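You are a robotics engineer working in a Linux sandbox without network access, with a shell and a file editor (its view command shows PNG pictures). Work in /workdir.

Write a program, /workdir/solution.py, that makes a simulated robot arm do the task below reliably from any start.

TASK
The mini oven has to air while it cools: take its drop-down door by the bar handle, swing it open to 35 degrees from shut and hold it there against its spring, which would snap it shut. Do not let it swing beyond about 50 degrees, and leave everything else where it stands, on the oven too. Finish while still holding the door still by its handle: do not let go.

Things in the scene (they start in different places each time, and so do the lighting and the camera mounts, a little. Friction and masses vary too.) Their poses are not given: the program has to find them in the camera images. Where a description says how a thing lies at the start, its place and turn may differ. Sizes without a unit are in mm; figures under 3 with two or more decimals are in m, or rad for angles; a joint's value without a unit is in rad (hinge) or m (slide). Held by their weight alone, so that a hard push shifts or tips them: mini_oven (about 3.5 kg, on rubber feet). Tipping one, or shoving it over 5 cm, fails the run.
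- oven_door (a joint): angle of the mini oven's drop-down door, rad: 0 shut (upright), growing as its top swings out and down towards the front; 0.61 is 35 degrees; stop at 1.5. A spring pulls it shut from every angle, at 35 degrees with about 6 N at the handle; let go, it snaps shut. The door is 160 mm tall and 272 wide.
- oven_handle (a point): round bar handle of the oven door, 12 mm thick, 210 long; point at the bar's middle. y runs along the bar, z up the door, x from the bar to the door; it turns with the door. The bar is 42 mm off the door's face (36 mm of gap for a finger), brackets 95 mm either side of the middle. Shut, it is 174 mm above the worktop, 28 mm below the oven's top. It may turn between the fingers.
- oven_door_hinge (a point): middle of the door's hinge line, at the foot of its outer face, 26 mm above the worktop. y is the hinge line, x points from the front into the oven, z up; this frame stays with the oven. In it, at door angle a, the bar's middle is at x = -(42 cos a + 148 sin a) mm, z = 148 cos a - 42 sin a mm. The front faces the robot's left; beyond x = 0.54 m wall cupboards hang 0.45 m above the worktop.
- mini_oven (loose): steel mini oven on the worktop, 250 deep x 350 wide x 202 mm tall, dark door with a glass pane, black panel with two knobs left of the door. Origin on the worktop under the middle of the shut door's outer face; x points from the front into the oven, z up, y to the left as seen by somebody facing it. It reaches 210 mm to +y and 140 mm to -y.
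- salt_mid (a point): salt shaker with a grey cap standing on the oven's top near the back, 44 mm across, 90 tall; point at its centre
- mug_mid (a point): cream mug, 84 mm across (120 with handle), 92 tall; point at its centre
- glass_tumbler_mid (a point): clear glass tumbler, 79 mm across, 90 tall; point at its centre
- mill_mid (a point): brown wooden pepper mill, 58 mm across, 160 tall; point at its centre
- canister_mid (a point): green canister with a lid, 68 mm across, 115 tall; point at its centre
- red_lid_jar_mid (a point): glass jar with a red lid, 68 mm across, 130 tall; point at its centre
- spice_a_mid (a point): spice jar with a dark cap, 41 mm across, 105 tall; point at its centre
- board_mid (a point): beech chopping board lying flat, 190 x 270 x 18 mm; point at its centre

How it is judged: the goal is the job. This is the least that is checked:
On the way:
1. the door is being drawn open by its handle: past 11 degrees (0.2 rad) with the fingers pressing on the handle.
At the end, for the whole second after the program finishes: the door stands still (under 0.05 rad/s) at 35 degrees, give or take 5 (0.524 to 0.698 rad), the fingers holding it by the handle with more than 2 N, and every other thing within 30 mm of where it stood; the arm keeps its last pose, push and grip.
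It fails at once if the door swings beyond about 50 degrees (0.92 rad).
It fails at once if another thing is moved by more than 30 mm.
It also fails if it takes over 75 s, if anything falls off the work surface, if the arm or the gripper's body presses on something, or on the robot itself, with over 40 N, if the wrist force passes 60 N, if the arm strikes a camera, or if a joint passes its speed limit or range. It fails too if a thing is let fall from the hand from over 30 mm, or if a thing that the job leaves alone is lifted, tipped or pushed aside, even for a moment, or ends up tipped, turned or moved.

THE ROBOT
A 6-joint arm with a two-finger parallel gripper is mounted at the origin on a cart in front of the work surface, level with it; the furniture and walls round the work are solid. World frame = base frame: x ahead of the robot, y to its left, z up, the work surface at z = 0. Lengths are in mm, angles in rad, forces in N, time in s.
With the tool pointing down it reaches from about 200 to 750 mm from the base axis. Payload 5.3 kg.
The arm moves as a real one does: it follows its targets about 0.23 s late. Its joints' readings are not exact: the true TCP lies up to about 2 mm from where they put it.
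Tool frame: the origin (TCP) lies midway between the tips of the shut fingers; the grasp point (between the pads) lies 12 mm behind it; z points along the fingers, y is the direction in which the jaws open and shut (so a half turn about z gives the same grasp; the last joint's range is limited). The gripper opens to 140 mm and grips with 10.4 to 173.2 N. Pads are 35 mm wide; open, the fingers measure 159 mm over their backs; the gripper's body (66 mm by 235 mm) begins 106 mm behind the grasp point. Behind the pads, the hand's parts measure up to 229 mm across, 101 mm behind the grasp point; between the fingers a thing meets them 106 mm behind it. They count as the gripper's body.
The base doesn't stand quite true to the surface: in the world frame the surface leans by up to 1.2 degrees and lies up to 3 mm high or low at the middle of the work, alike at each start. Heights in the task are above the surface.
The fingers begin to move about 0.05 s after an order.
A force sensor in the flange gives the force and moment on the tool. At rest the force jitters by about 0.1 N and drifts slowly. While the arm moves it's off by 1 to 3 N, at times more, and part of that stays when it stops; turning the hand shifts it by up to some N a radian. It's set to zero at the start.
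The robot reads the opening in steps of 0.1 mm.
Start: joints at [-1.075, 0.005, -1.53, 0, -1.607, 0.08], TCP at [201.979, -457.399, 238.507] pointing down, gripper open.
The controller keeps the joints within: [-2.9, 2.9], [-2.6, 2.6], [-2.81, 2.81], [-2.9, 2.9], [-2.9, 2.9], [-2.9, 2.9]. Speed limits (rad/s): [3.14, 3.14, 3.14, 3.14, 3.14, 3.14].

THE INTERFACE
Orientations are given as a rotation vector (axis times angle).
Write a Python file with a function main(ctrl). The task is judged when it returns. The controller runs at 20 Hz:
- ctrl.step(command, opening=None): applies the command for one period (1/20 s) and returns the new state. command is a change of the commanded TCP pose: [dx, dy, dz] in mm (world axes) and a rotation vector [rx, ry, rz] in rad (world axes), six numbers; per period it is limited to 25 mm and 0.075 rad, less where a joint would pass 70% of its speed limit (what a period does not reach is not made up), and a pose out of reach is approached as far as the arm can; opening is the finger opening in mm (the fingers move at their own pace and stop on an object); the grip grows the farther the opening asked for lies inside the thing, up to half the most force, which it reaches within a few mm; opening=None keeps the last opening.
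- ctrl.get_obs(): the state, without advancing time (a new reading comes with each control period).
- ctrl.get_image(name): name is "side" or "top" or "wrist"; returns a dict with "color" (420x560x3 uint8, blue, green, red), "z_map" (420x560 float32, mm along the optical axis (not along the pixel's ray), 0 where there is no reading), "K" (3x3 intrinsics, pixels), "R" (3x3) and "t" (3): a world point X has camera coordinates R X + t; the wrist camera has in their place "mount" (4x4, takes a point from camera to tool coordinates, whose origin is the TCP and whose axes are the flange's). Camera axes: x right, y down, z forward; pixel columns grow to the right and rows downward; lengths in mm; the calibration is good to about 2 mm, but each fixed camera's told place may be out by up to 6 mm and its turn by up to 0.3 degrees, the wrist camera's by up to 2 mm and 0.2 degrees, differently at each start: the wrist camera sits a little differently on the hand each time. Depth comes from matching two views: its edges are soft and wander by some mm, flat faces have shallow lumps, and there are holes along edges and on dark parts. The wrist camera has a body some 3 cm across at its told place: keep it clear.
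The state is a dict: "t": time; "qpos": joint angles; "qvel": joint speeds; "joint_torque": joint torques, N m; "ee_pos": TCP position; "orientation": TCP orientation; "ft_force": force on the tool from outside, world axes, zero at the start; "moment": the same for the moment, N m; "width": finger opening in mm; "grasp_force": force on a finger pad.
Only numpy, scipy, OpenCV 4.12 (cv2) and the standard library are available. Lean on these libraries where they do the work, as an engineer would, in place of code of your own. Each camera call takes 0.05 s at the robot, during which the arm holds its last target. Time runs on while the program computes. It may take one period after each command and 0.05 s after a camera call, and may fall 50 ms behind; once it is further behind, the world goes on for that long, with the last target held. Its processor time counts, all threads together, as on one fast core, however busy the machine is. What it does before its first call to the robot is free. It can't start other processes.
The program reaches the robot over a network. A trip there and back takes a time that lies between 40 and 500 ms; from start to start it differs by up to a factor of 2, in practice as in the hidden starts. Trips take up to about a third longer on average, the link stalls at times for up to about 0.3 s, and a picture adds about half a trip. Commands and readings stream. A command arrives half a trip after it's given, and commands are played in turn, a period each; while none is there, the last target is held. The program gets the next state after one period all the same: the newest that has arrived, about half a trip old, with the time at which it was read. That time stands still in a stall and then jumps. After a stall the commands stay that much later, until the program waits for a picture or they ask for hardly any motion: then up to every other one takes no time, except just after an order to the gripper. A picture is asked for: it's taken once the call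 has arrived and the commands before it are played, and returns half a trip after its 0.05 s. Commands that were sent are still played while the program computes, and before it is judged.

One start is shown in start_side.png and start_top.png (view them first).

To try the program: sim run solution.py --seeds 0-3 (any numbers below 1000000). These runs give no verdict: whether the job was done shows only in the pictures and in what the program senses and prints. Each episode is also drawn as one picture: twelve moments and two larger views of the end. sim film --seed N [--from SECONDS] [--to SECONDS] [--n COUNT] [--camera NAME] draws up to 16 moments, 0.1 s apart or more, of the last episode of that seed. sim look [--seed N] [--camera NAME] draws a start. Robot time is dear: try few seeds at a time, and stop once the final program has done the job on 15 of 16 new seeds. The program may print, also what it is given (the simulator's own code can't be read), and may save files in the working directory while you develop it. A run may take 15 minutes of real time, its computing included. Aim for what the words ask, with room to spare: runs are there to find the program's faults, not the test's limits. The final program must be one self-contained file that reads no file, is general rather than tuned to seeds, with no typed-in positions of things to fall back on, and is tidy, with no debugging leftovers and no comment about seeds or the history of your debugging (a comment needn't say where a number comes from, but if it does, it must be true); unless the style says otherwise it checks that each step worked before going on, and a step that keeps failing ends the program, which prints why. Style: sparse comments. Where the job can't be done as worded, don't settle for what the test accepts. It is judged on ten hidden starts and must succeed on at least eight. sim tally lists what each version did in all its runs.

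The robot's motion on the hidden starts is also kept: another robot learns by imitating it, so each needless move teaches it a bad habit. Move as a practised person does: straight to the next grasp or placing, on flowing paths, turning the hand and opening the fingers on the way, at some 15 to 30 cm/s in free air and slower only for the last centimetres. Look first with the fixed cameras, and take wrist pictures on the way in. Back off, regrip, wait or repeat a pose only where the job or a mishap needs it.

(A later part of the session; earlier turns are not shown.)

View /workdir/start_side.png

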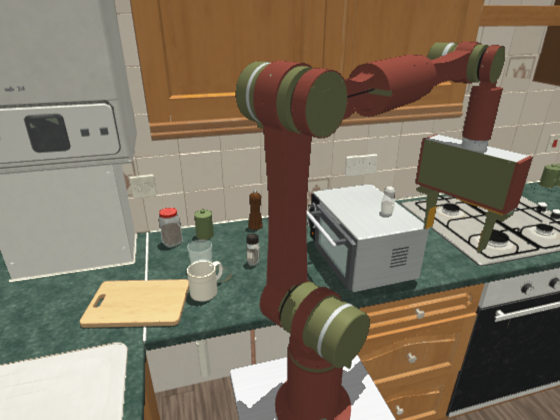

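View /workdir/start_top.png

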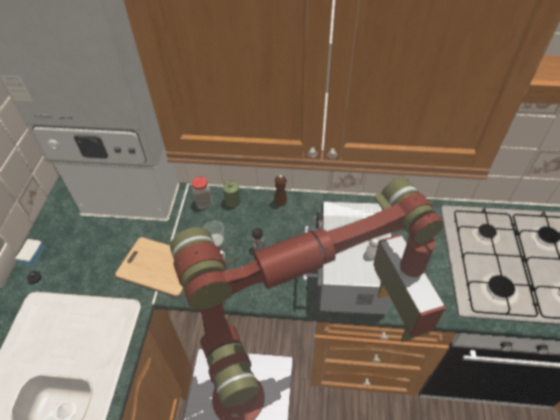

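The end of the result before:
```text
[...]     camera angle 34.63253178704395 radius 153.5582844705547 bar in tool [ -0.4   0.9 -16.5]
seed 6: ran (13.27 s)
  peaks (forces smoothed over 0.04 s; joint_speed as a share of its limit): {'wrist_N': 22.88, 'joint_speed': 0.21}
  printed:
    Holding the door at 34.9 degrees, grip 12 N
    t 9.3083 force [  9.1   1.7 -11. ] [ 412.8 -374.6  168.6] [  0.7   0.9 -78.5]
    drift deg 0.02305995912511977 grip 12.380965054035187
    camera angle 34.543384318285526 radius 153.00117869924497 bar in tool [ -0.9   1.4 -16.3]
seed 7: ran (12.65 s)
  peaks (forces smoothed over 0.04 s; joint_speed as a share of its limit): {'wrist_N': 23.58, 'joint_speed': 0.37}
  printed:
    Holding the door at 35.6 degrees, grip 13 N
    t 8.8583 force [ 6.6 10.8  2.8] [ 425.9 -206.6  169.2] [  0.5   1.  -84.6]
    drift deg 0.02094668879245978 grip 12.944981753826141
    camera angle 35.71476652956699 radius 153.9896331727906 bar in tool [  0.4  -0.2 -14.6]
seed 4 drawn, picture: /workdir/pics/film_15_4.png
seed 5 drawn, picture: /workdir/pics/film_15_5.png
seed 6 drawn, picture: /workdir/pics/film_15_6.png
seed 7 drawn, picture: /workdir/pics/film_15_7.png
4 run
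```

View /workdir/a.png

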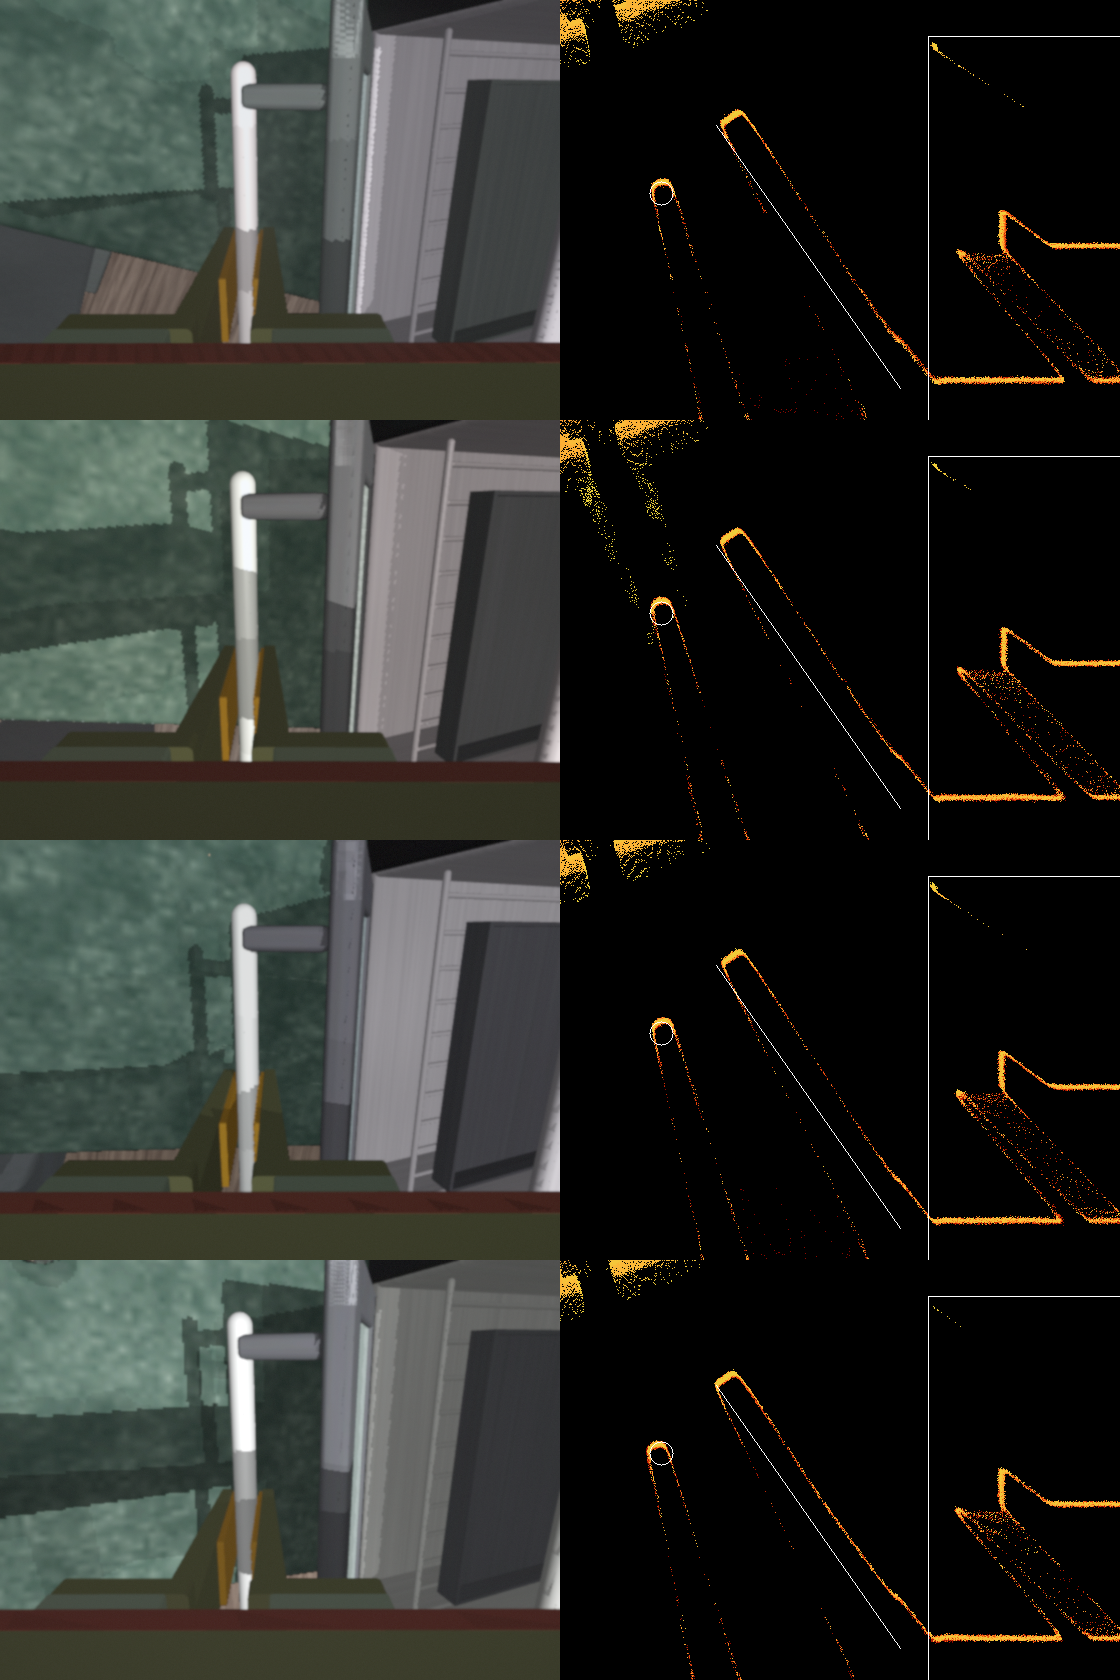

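```bash
cd /workdir; sim run solution.py --seeds 100-107
```

```text
seed 100: ran (10.4 s, 0.07 s of it while the program computed)
  peaks (forces smoothed over 0.04 s; joint_speed as a share of its limit): {'wrist_N': 25.01, 'joint_speed': 0.24}
  printed:
    Holding the door at 34.9 degrees, grip 12 N
seed 101: ran (11.86 s, 0.05 s of it while the program computed)
  peaks (forces smoothed over 0.04 s; joint_speed as a share of its limit): {'wrist_N': 26.19, 'joint_speed': 0.29}
  printed:
    Holding the door at 35.2 degrees, grip 12 N
seed 102: ran (11.08 s, 0.06 s of it while the program computed)
  peaks (forces smoothed over 0.04 s; joint_speed as a share of its limit): {'wrist_N': 26.13, 'joint_speed': 0.31}
  printed:
    Holding the door at 35.0 degrees, grip 12 N
seed 103: ran (10.48 s, 0.07 s of it while the program computed)
  peaks (forces smoothed over 0.04 s; joint_speed as a share of its limit): {'wrist_N': 25.63, 'joint_speed': 0.22}
  printed:
    Holding the door at 35.0 degrees, grip 13 N
seed 104: ran (11.07 s, 0.05 s of it while the program computed)
  peaks (forces smoothed over 0.04 s; joint_speed as a share of its limit): {'wrist_N': 28.07, 'joint_speed': 0.28}
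  printed:
    Holding the door at 35.9 degrees, grip 13 N
seed 105: ran (10.07 s, 0.05 s of it while the program computed)
  peaks (forces smoothed over 0.04 s; joint_speed as a share of its limit): {'wrist_N': 28.5, 'joint_speed': 0.23}
  printed:
    Holding the door at 35.0 degrees, grip 12 N
seed 106: ran (11.12 s, 0.05 s of it while the program computed)
  peaks (forces smoothed over 0.04 s; joint_speed as a share of its limit): {'wrist_N': 27.39, 'joint_speed': 0.29}
  printed:
    Holding the door at 35.2 degrees, grip 12 N
seed 107: ran (9.95 s, 0.07 s of it while the program computed)
  peaks (forces smoothed over 0.04 s; joint_speed as a share of its limit): {'wrist_N': 26.32, 'joint_speed': 0.27}
  printed:
    Holding the door at 35.1 degrees, grip 12 N
seed 100 drawn, picture: /workdir/pics/film_23_100.png
seed 101 drawn, picture: /workdir/pics/film_23_101.png
seed 102 drawn, picture: /workdir/pics/film_23_102.png
seed 103 drawn, picture: /workdir/pics/film_23_103.png
seed 104 drawn, picture: /workdir/pics/film_23_104.png
seed 105 drawn, picture: /workdir/pics/film_23_105.png
seed 106 drawn, picture: /workdir/pics/film_23_106.png
seed 107 drawn, picture: /workdir/pics/film_23_107.png
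8 run
```

```bash
cd /workdir; cat > m.py <<'E'
import cv2,sys,glob,numpy as np
r=[]
for s in range(int(sys.argv[1]),int(sys.argv[1])+8):
    im=cv2.imread(glob.glob(f'pics/film_*_{s}.png')[0])
    r.append(np.hstack([np.vstack([im[:225,:300],im[450:675,900:]]),im[675:,:600][:,120:480],im[675:,600:][120:400,150:500].repeat(1,0) if 0 else cv2.resize(im[675:,600:][120:400,200:480],(450,450))]))
cv2.imwrite('a.png',np.vstack([np.hstack(r[i:i+2]) for i in range(0,8,2)]))
E
python3 m.py 100
```

View /workdir/a.png

View /workdir/pics/film_23_104.png

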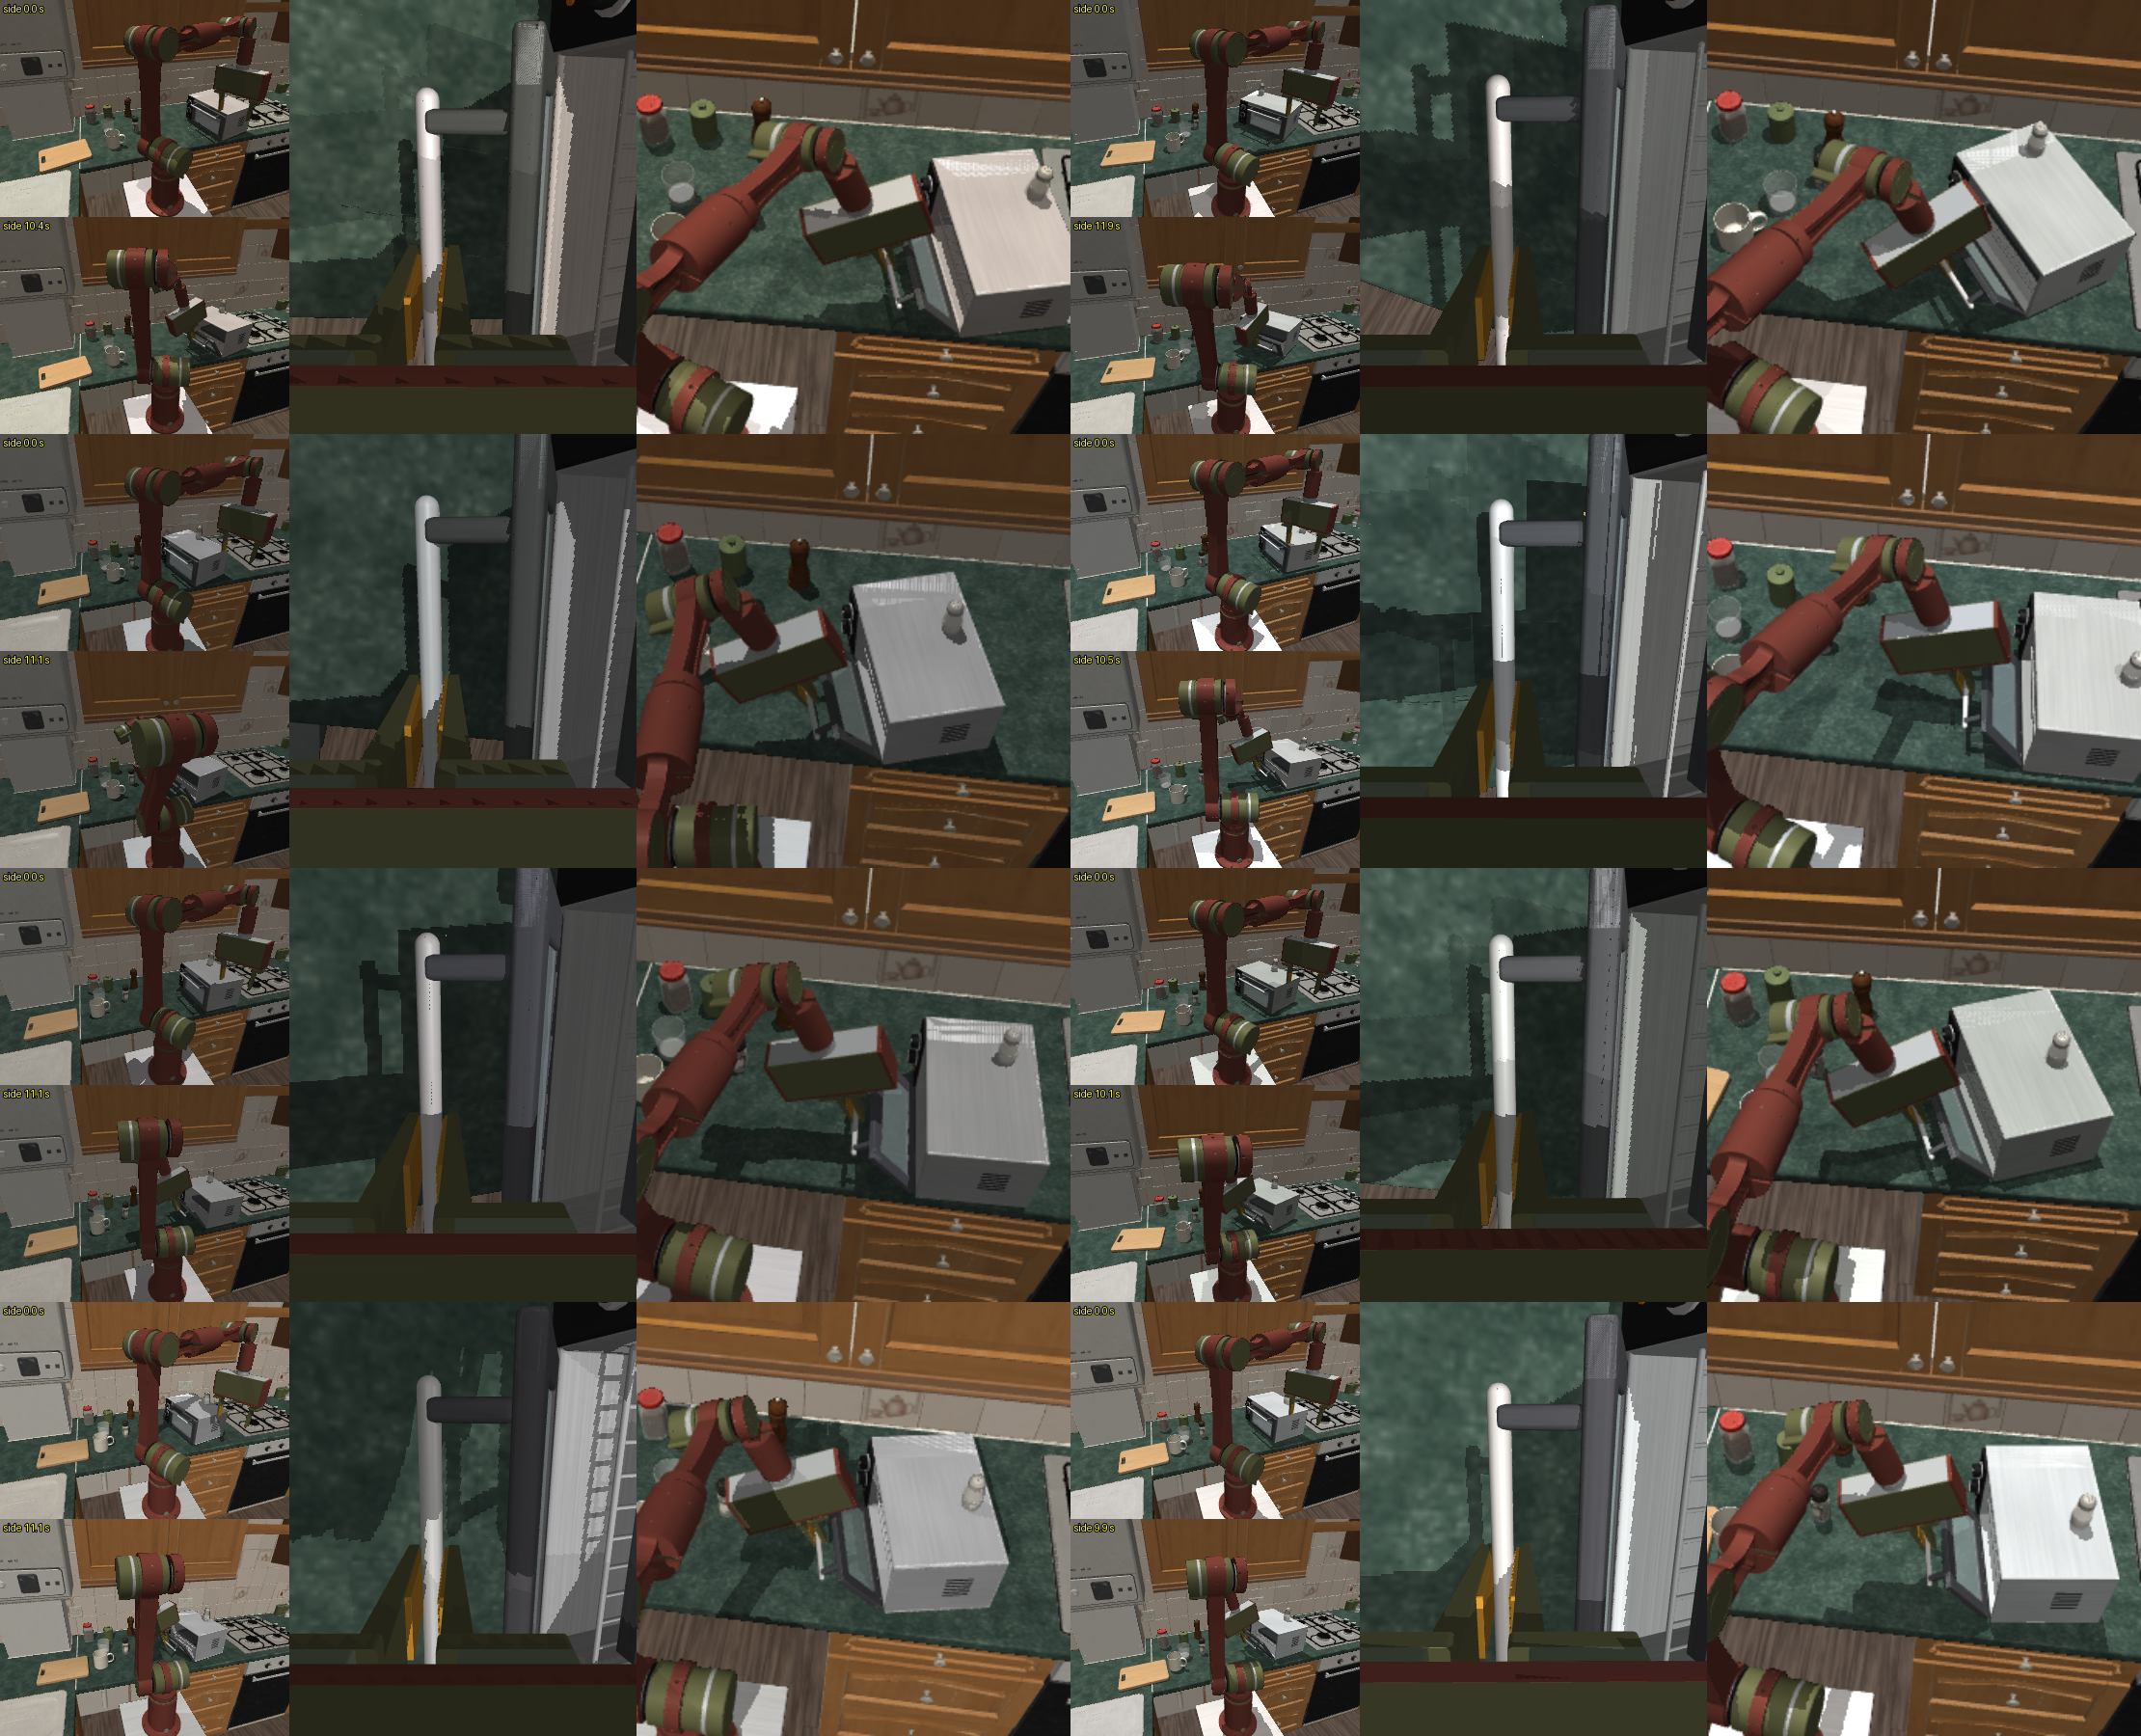

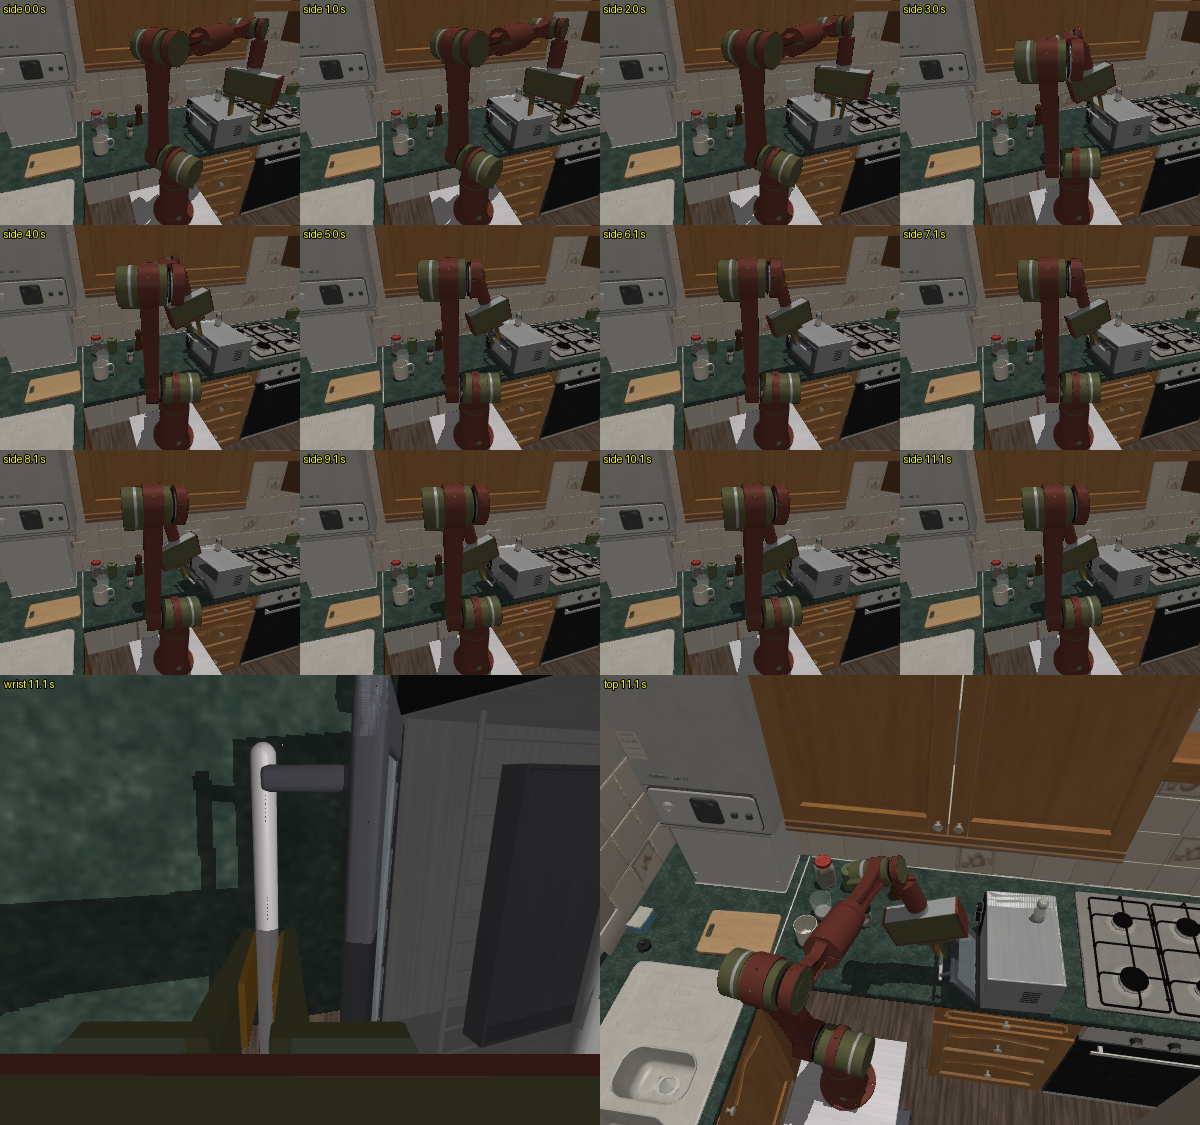

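```bash
cd /workdir; sim run solution.py --seeds 108-115 | grep -v drawn; python3 m.py 108; sim tally
```

View /workdir/a.png

```text
seed 108: ran (10.92 s, 0.18 s of it while the program computed)
  peaks (forces smoothed over 0.04 s; joint_speed as a share of its limit): {'wrist_N': 26.07, 'joint_speed': 0.27}
  printed:
    Holding the door at 35.1 degrees, grip 13 N
seed 109: ran (10.12 s, 0.07 s of it while the program computed)
  peaks (forces smoothed over 0.04 s; joint_speed as a share of its limit): {'wrist_N': 28.05, 'joint_speed': 0.37}
  printed:
    Holding the door at 34.1 degrees, grip 13 N
seed 110: ran (10.46 s, 0.09 s of it while the program computed)
  peaks (forces smoothed over 0.04 s; joint_speed as a share of its limit): {'wrist_N': 26.84, 'joint_speed': 0.31}
  printed:
    Holding the door at 34.7 degrees, grip 12 N
seed 111: ran (11.3 s, 0.14 s of it while the program computed)
  peaks (forces smoothed over 0.04 s; joint_speed as a share of its limit): {'wrist_N': 25.39, 'joint_speed': 0.33}
  printed:
    Holding the door at 34.0 degrees, grip 12 N
seed 112: ran (11.0 s, 0.07 s of it while the program computed)
  peaks (forces smoothed over 0.04 s; joint_speed as a share of its limit): {'wrist_N': 27.76, 'joint_speed': 0.35}
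  printed:
    Holding the door at 33.9 degrees, grip 12 N
seed 113: ran (10.61 s, 0.05 s of it while the program computed)
  peaks (forces smoothed over 0.04 s; joint_speed as a share of its limit): {'wrist_N': 27.58, 'joint_speed': 0.22}
  printed:
    Holding the door at 34.9 degrees, grip 12 N
seed 114: ran (11.41 s, 0.05 s of it while the program computed)
  peaks (forces smoothed over 0.04 s; joint_speed as a share of its limit): {'wrist_N': 27.27, 'joint_speed': 0.24}
  printed:
    Holding the door at 34.9 degrees, grip 12 N
seed 115: ran (10.86 s, 0.06 s of it while the program computed)
  peaks (forces smoothed over 0.04 s; joint_speed as a share of its limit): {'wrist_N': 23.27, 'joint_speed': 0.24}
  printed:
    Holding the door at 34.8 degrees, grip 12 N
8 run
version 1, cap.py: 4 runs, on seeds 0-3; peak wrist force 0 N, highest fall 0 mm, largest shift of a thing to be left alone 1 mm
version 2, c2.py: 3 runs, on seeds 4-6; peak wrist force 2 N, highest fall 0 mm, largest shift of a thing to be left alone 1 mm
version 3, c3.py: 2 runs, on seeds 0-1; peak wrist force 51 N, highest fall 0 mm, largest shift of a thing to be left alone 1 mm
version 4, c3.py: 2 runs, on seeds 2-3; peak wrist force 28 N, highest fall 0 mm, largest shift of a thing to be left alone 1 mm
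version 5, c4.py: 4 runs, on seeds 4-7; peak wrist force 26 N, highest fall 0 mm, largest shift of a thing to be left alone 1 mm
version 6, solution.py as it stands: 16 runs, on seeds 100-115; peak wrist force 28 N, highest fall 0 mm, largest shift of a thing to be left alone 1 mm
```

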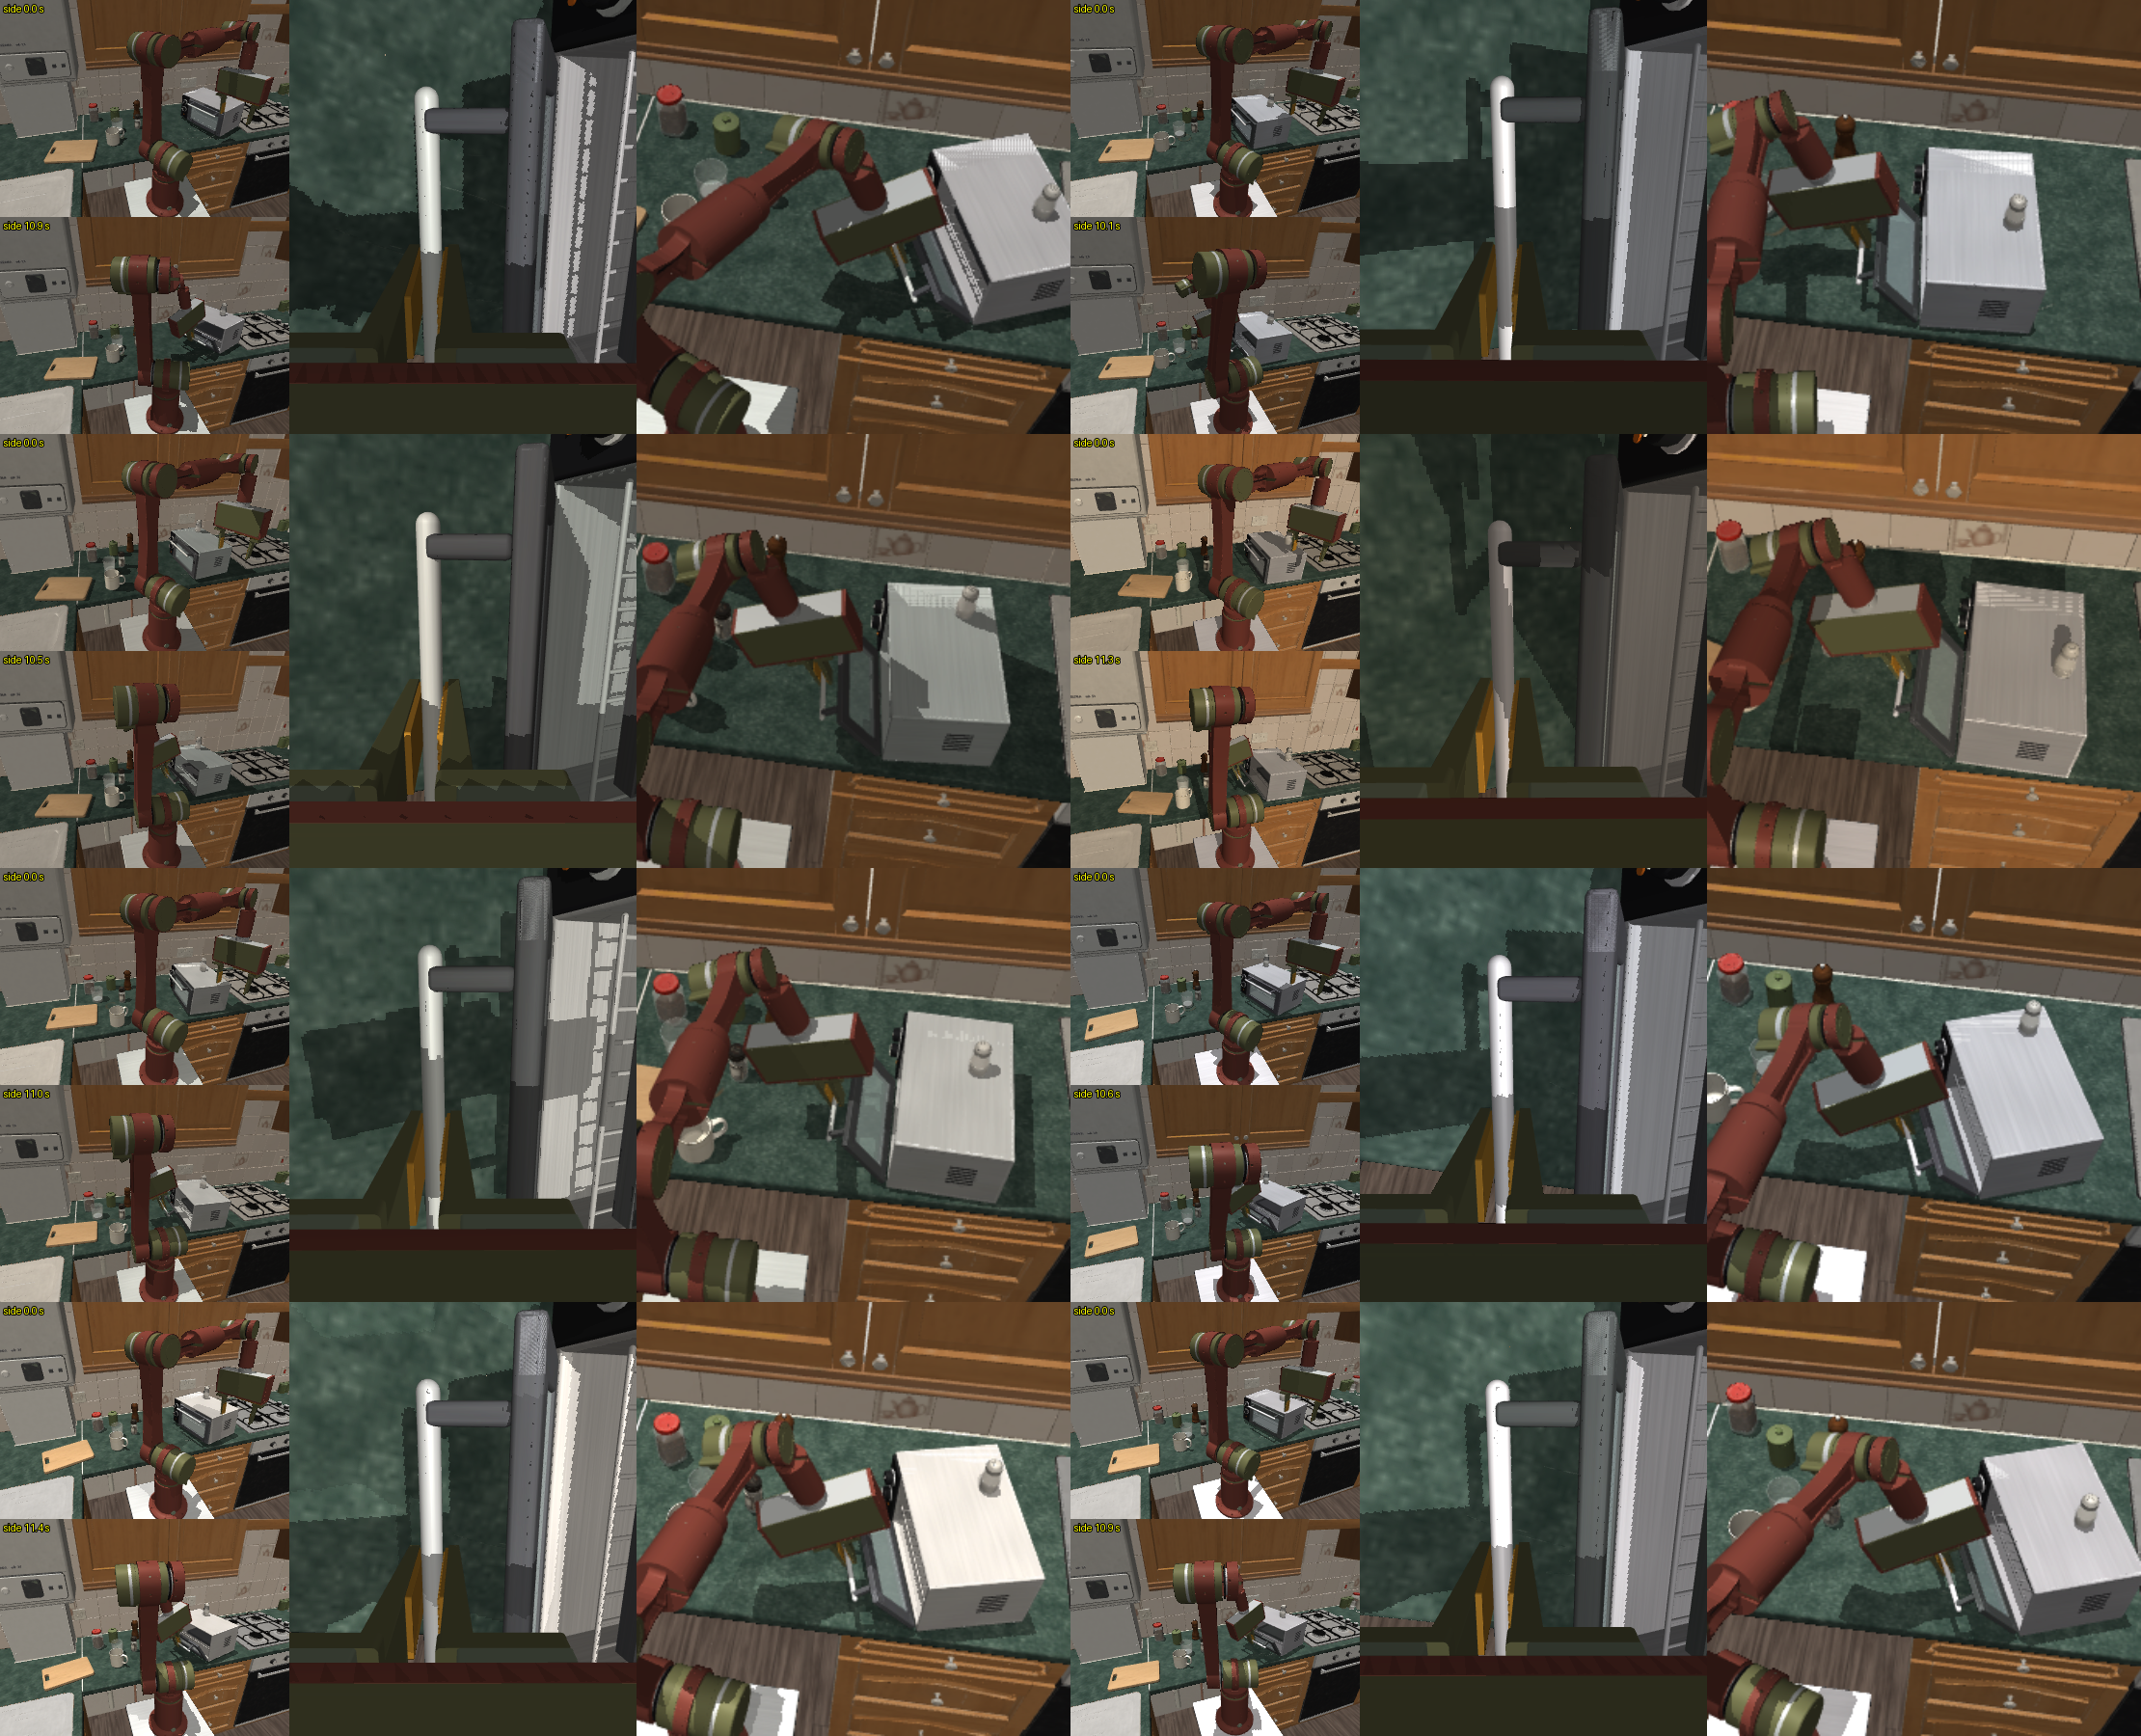

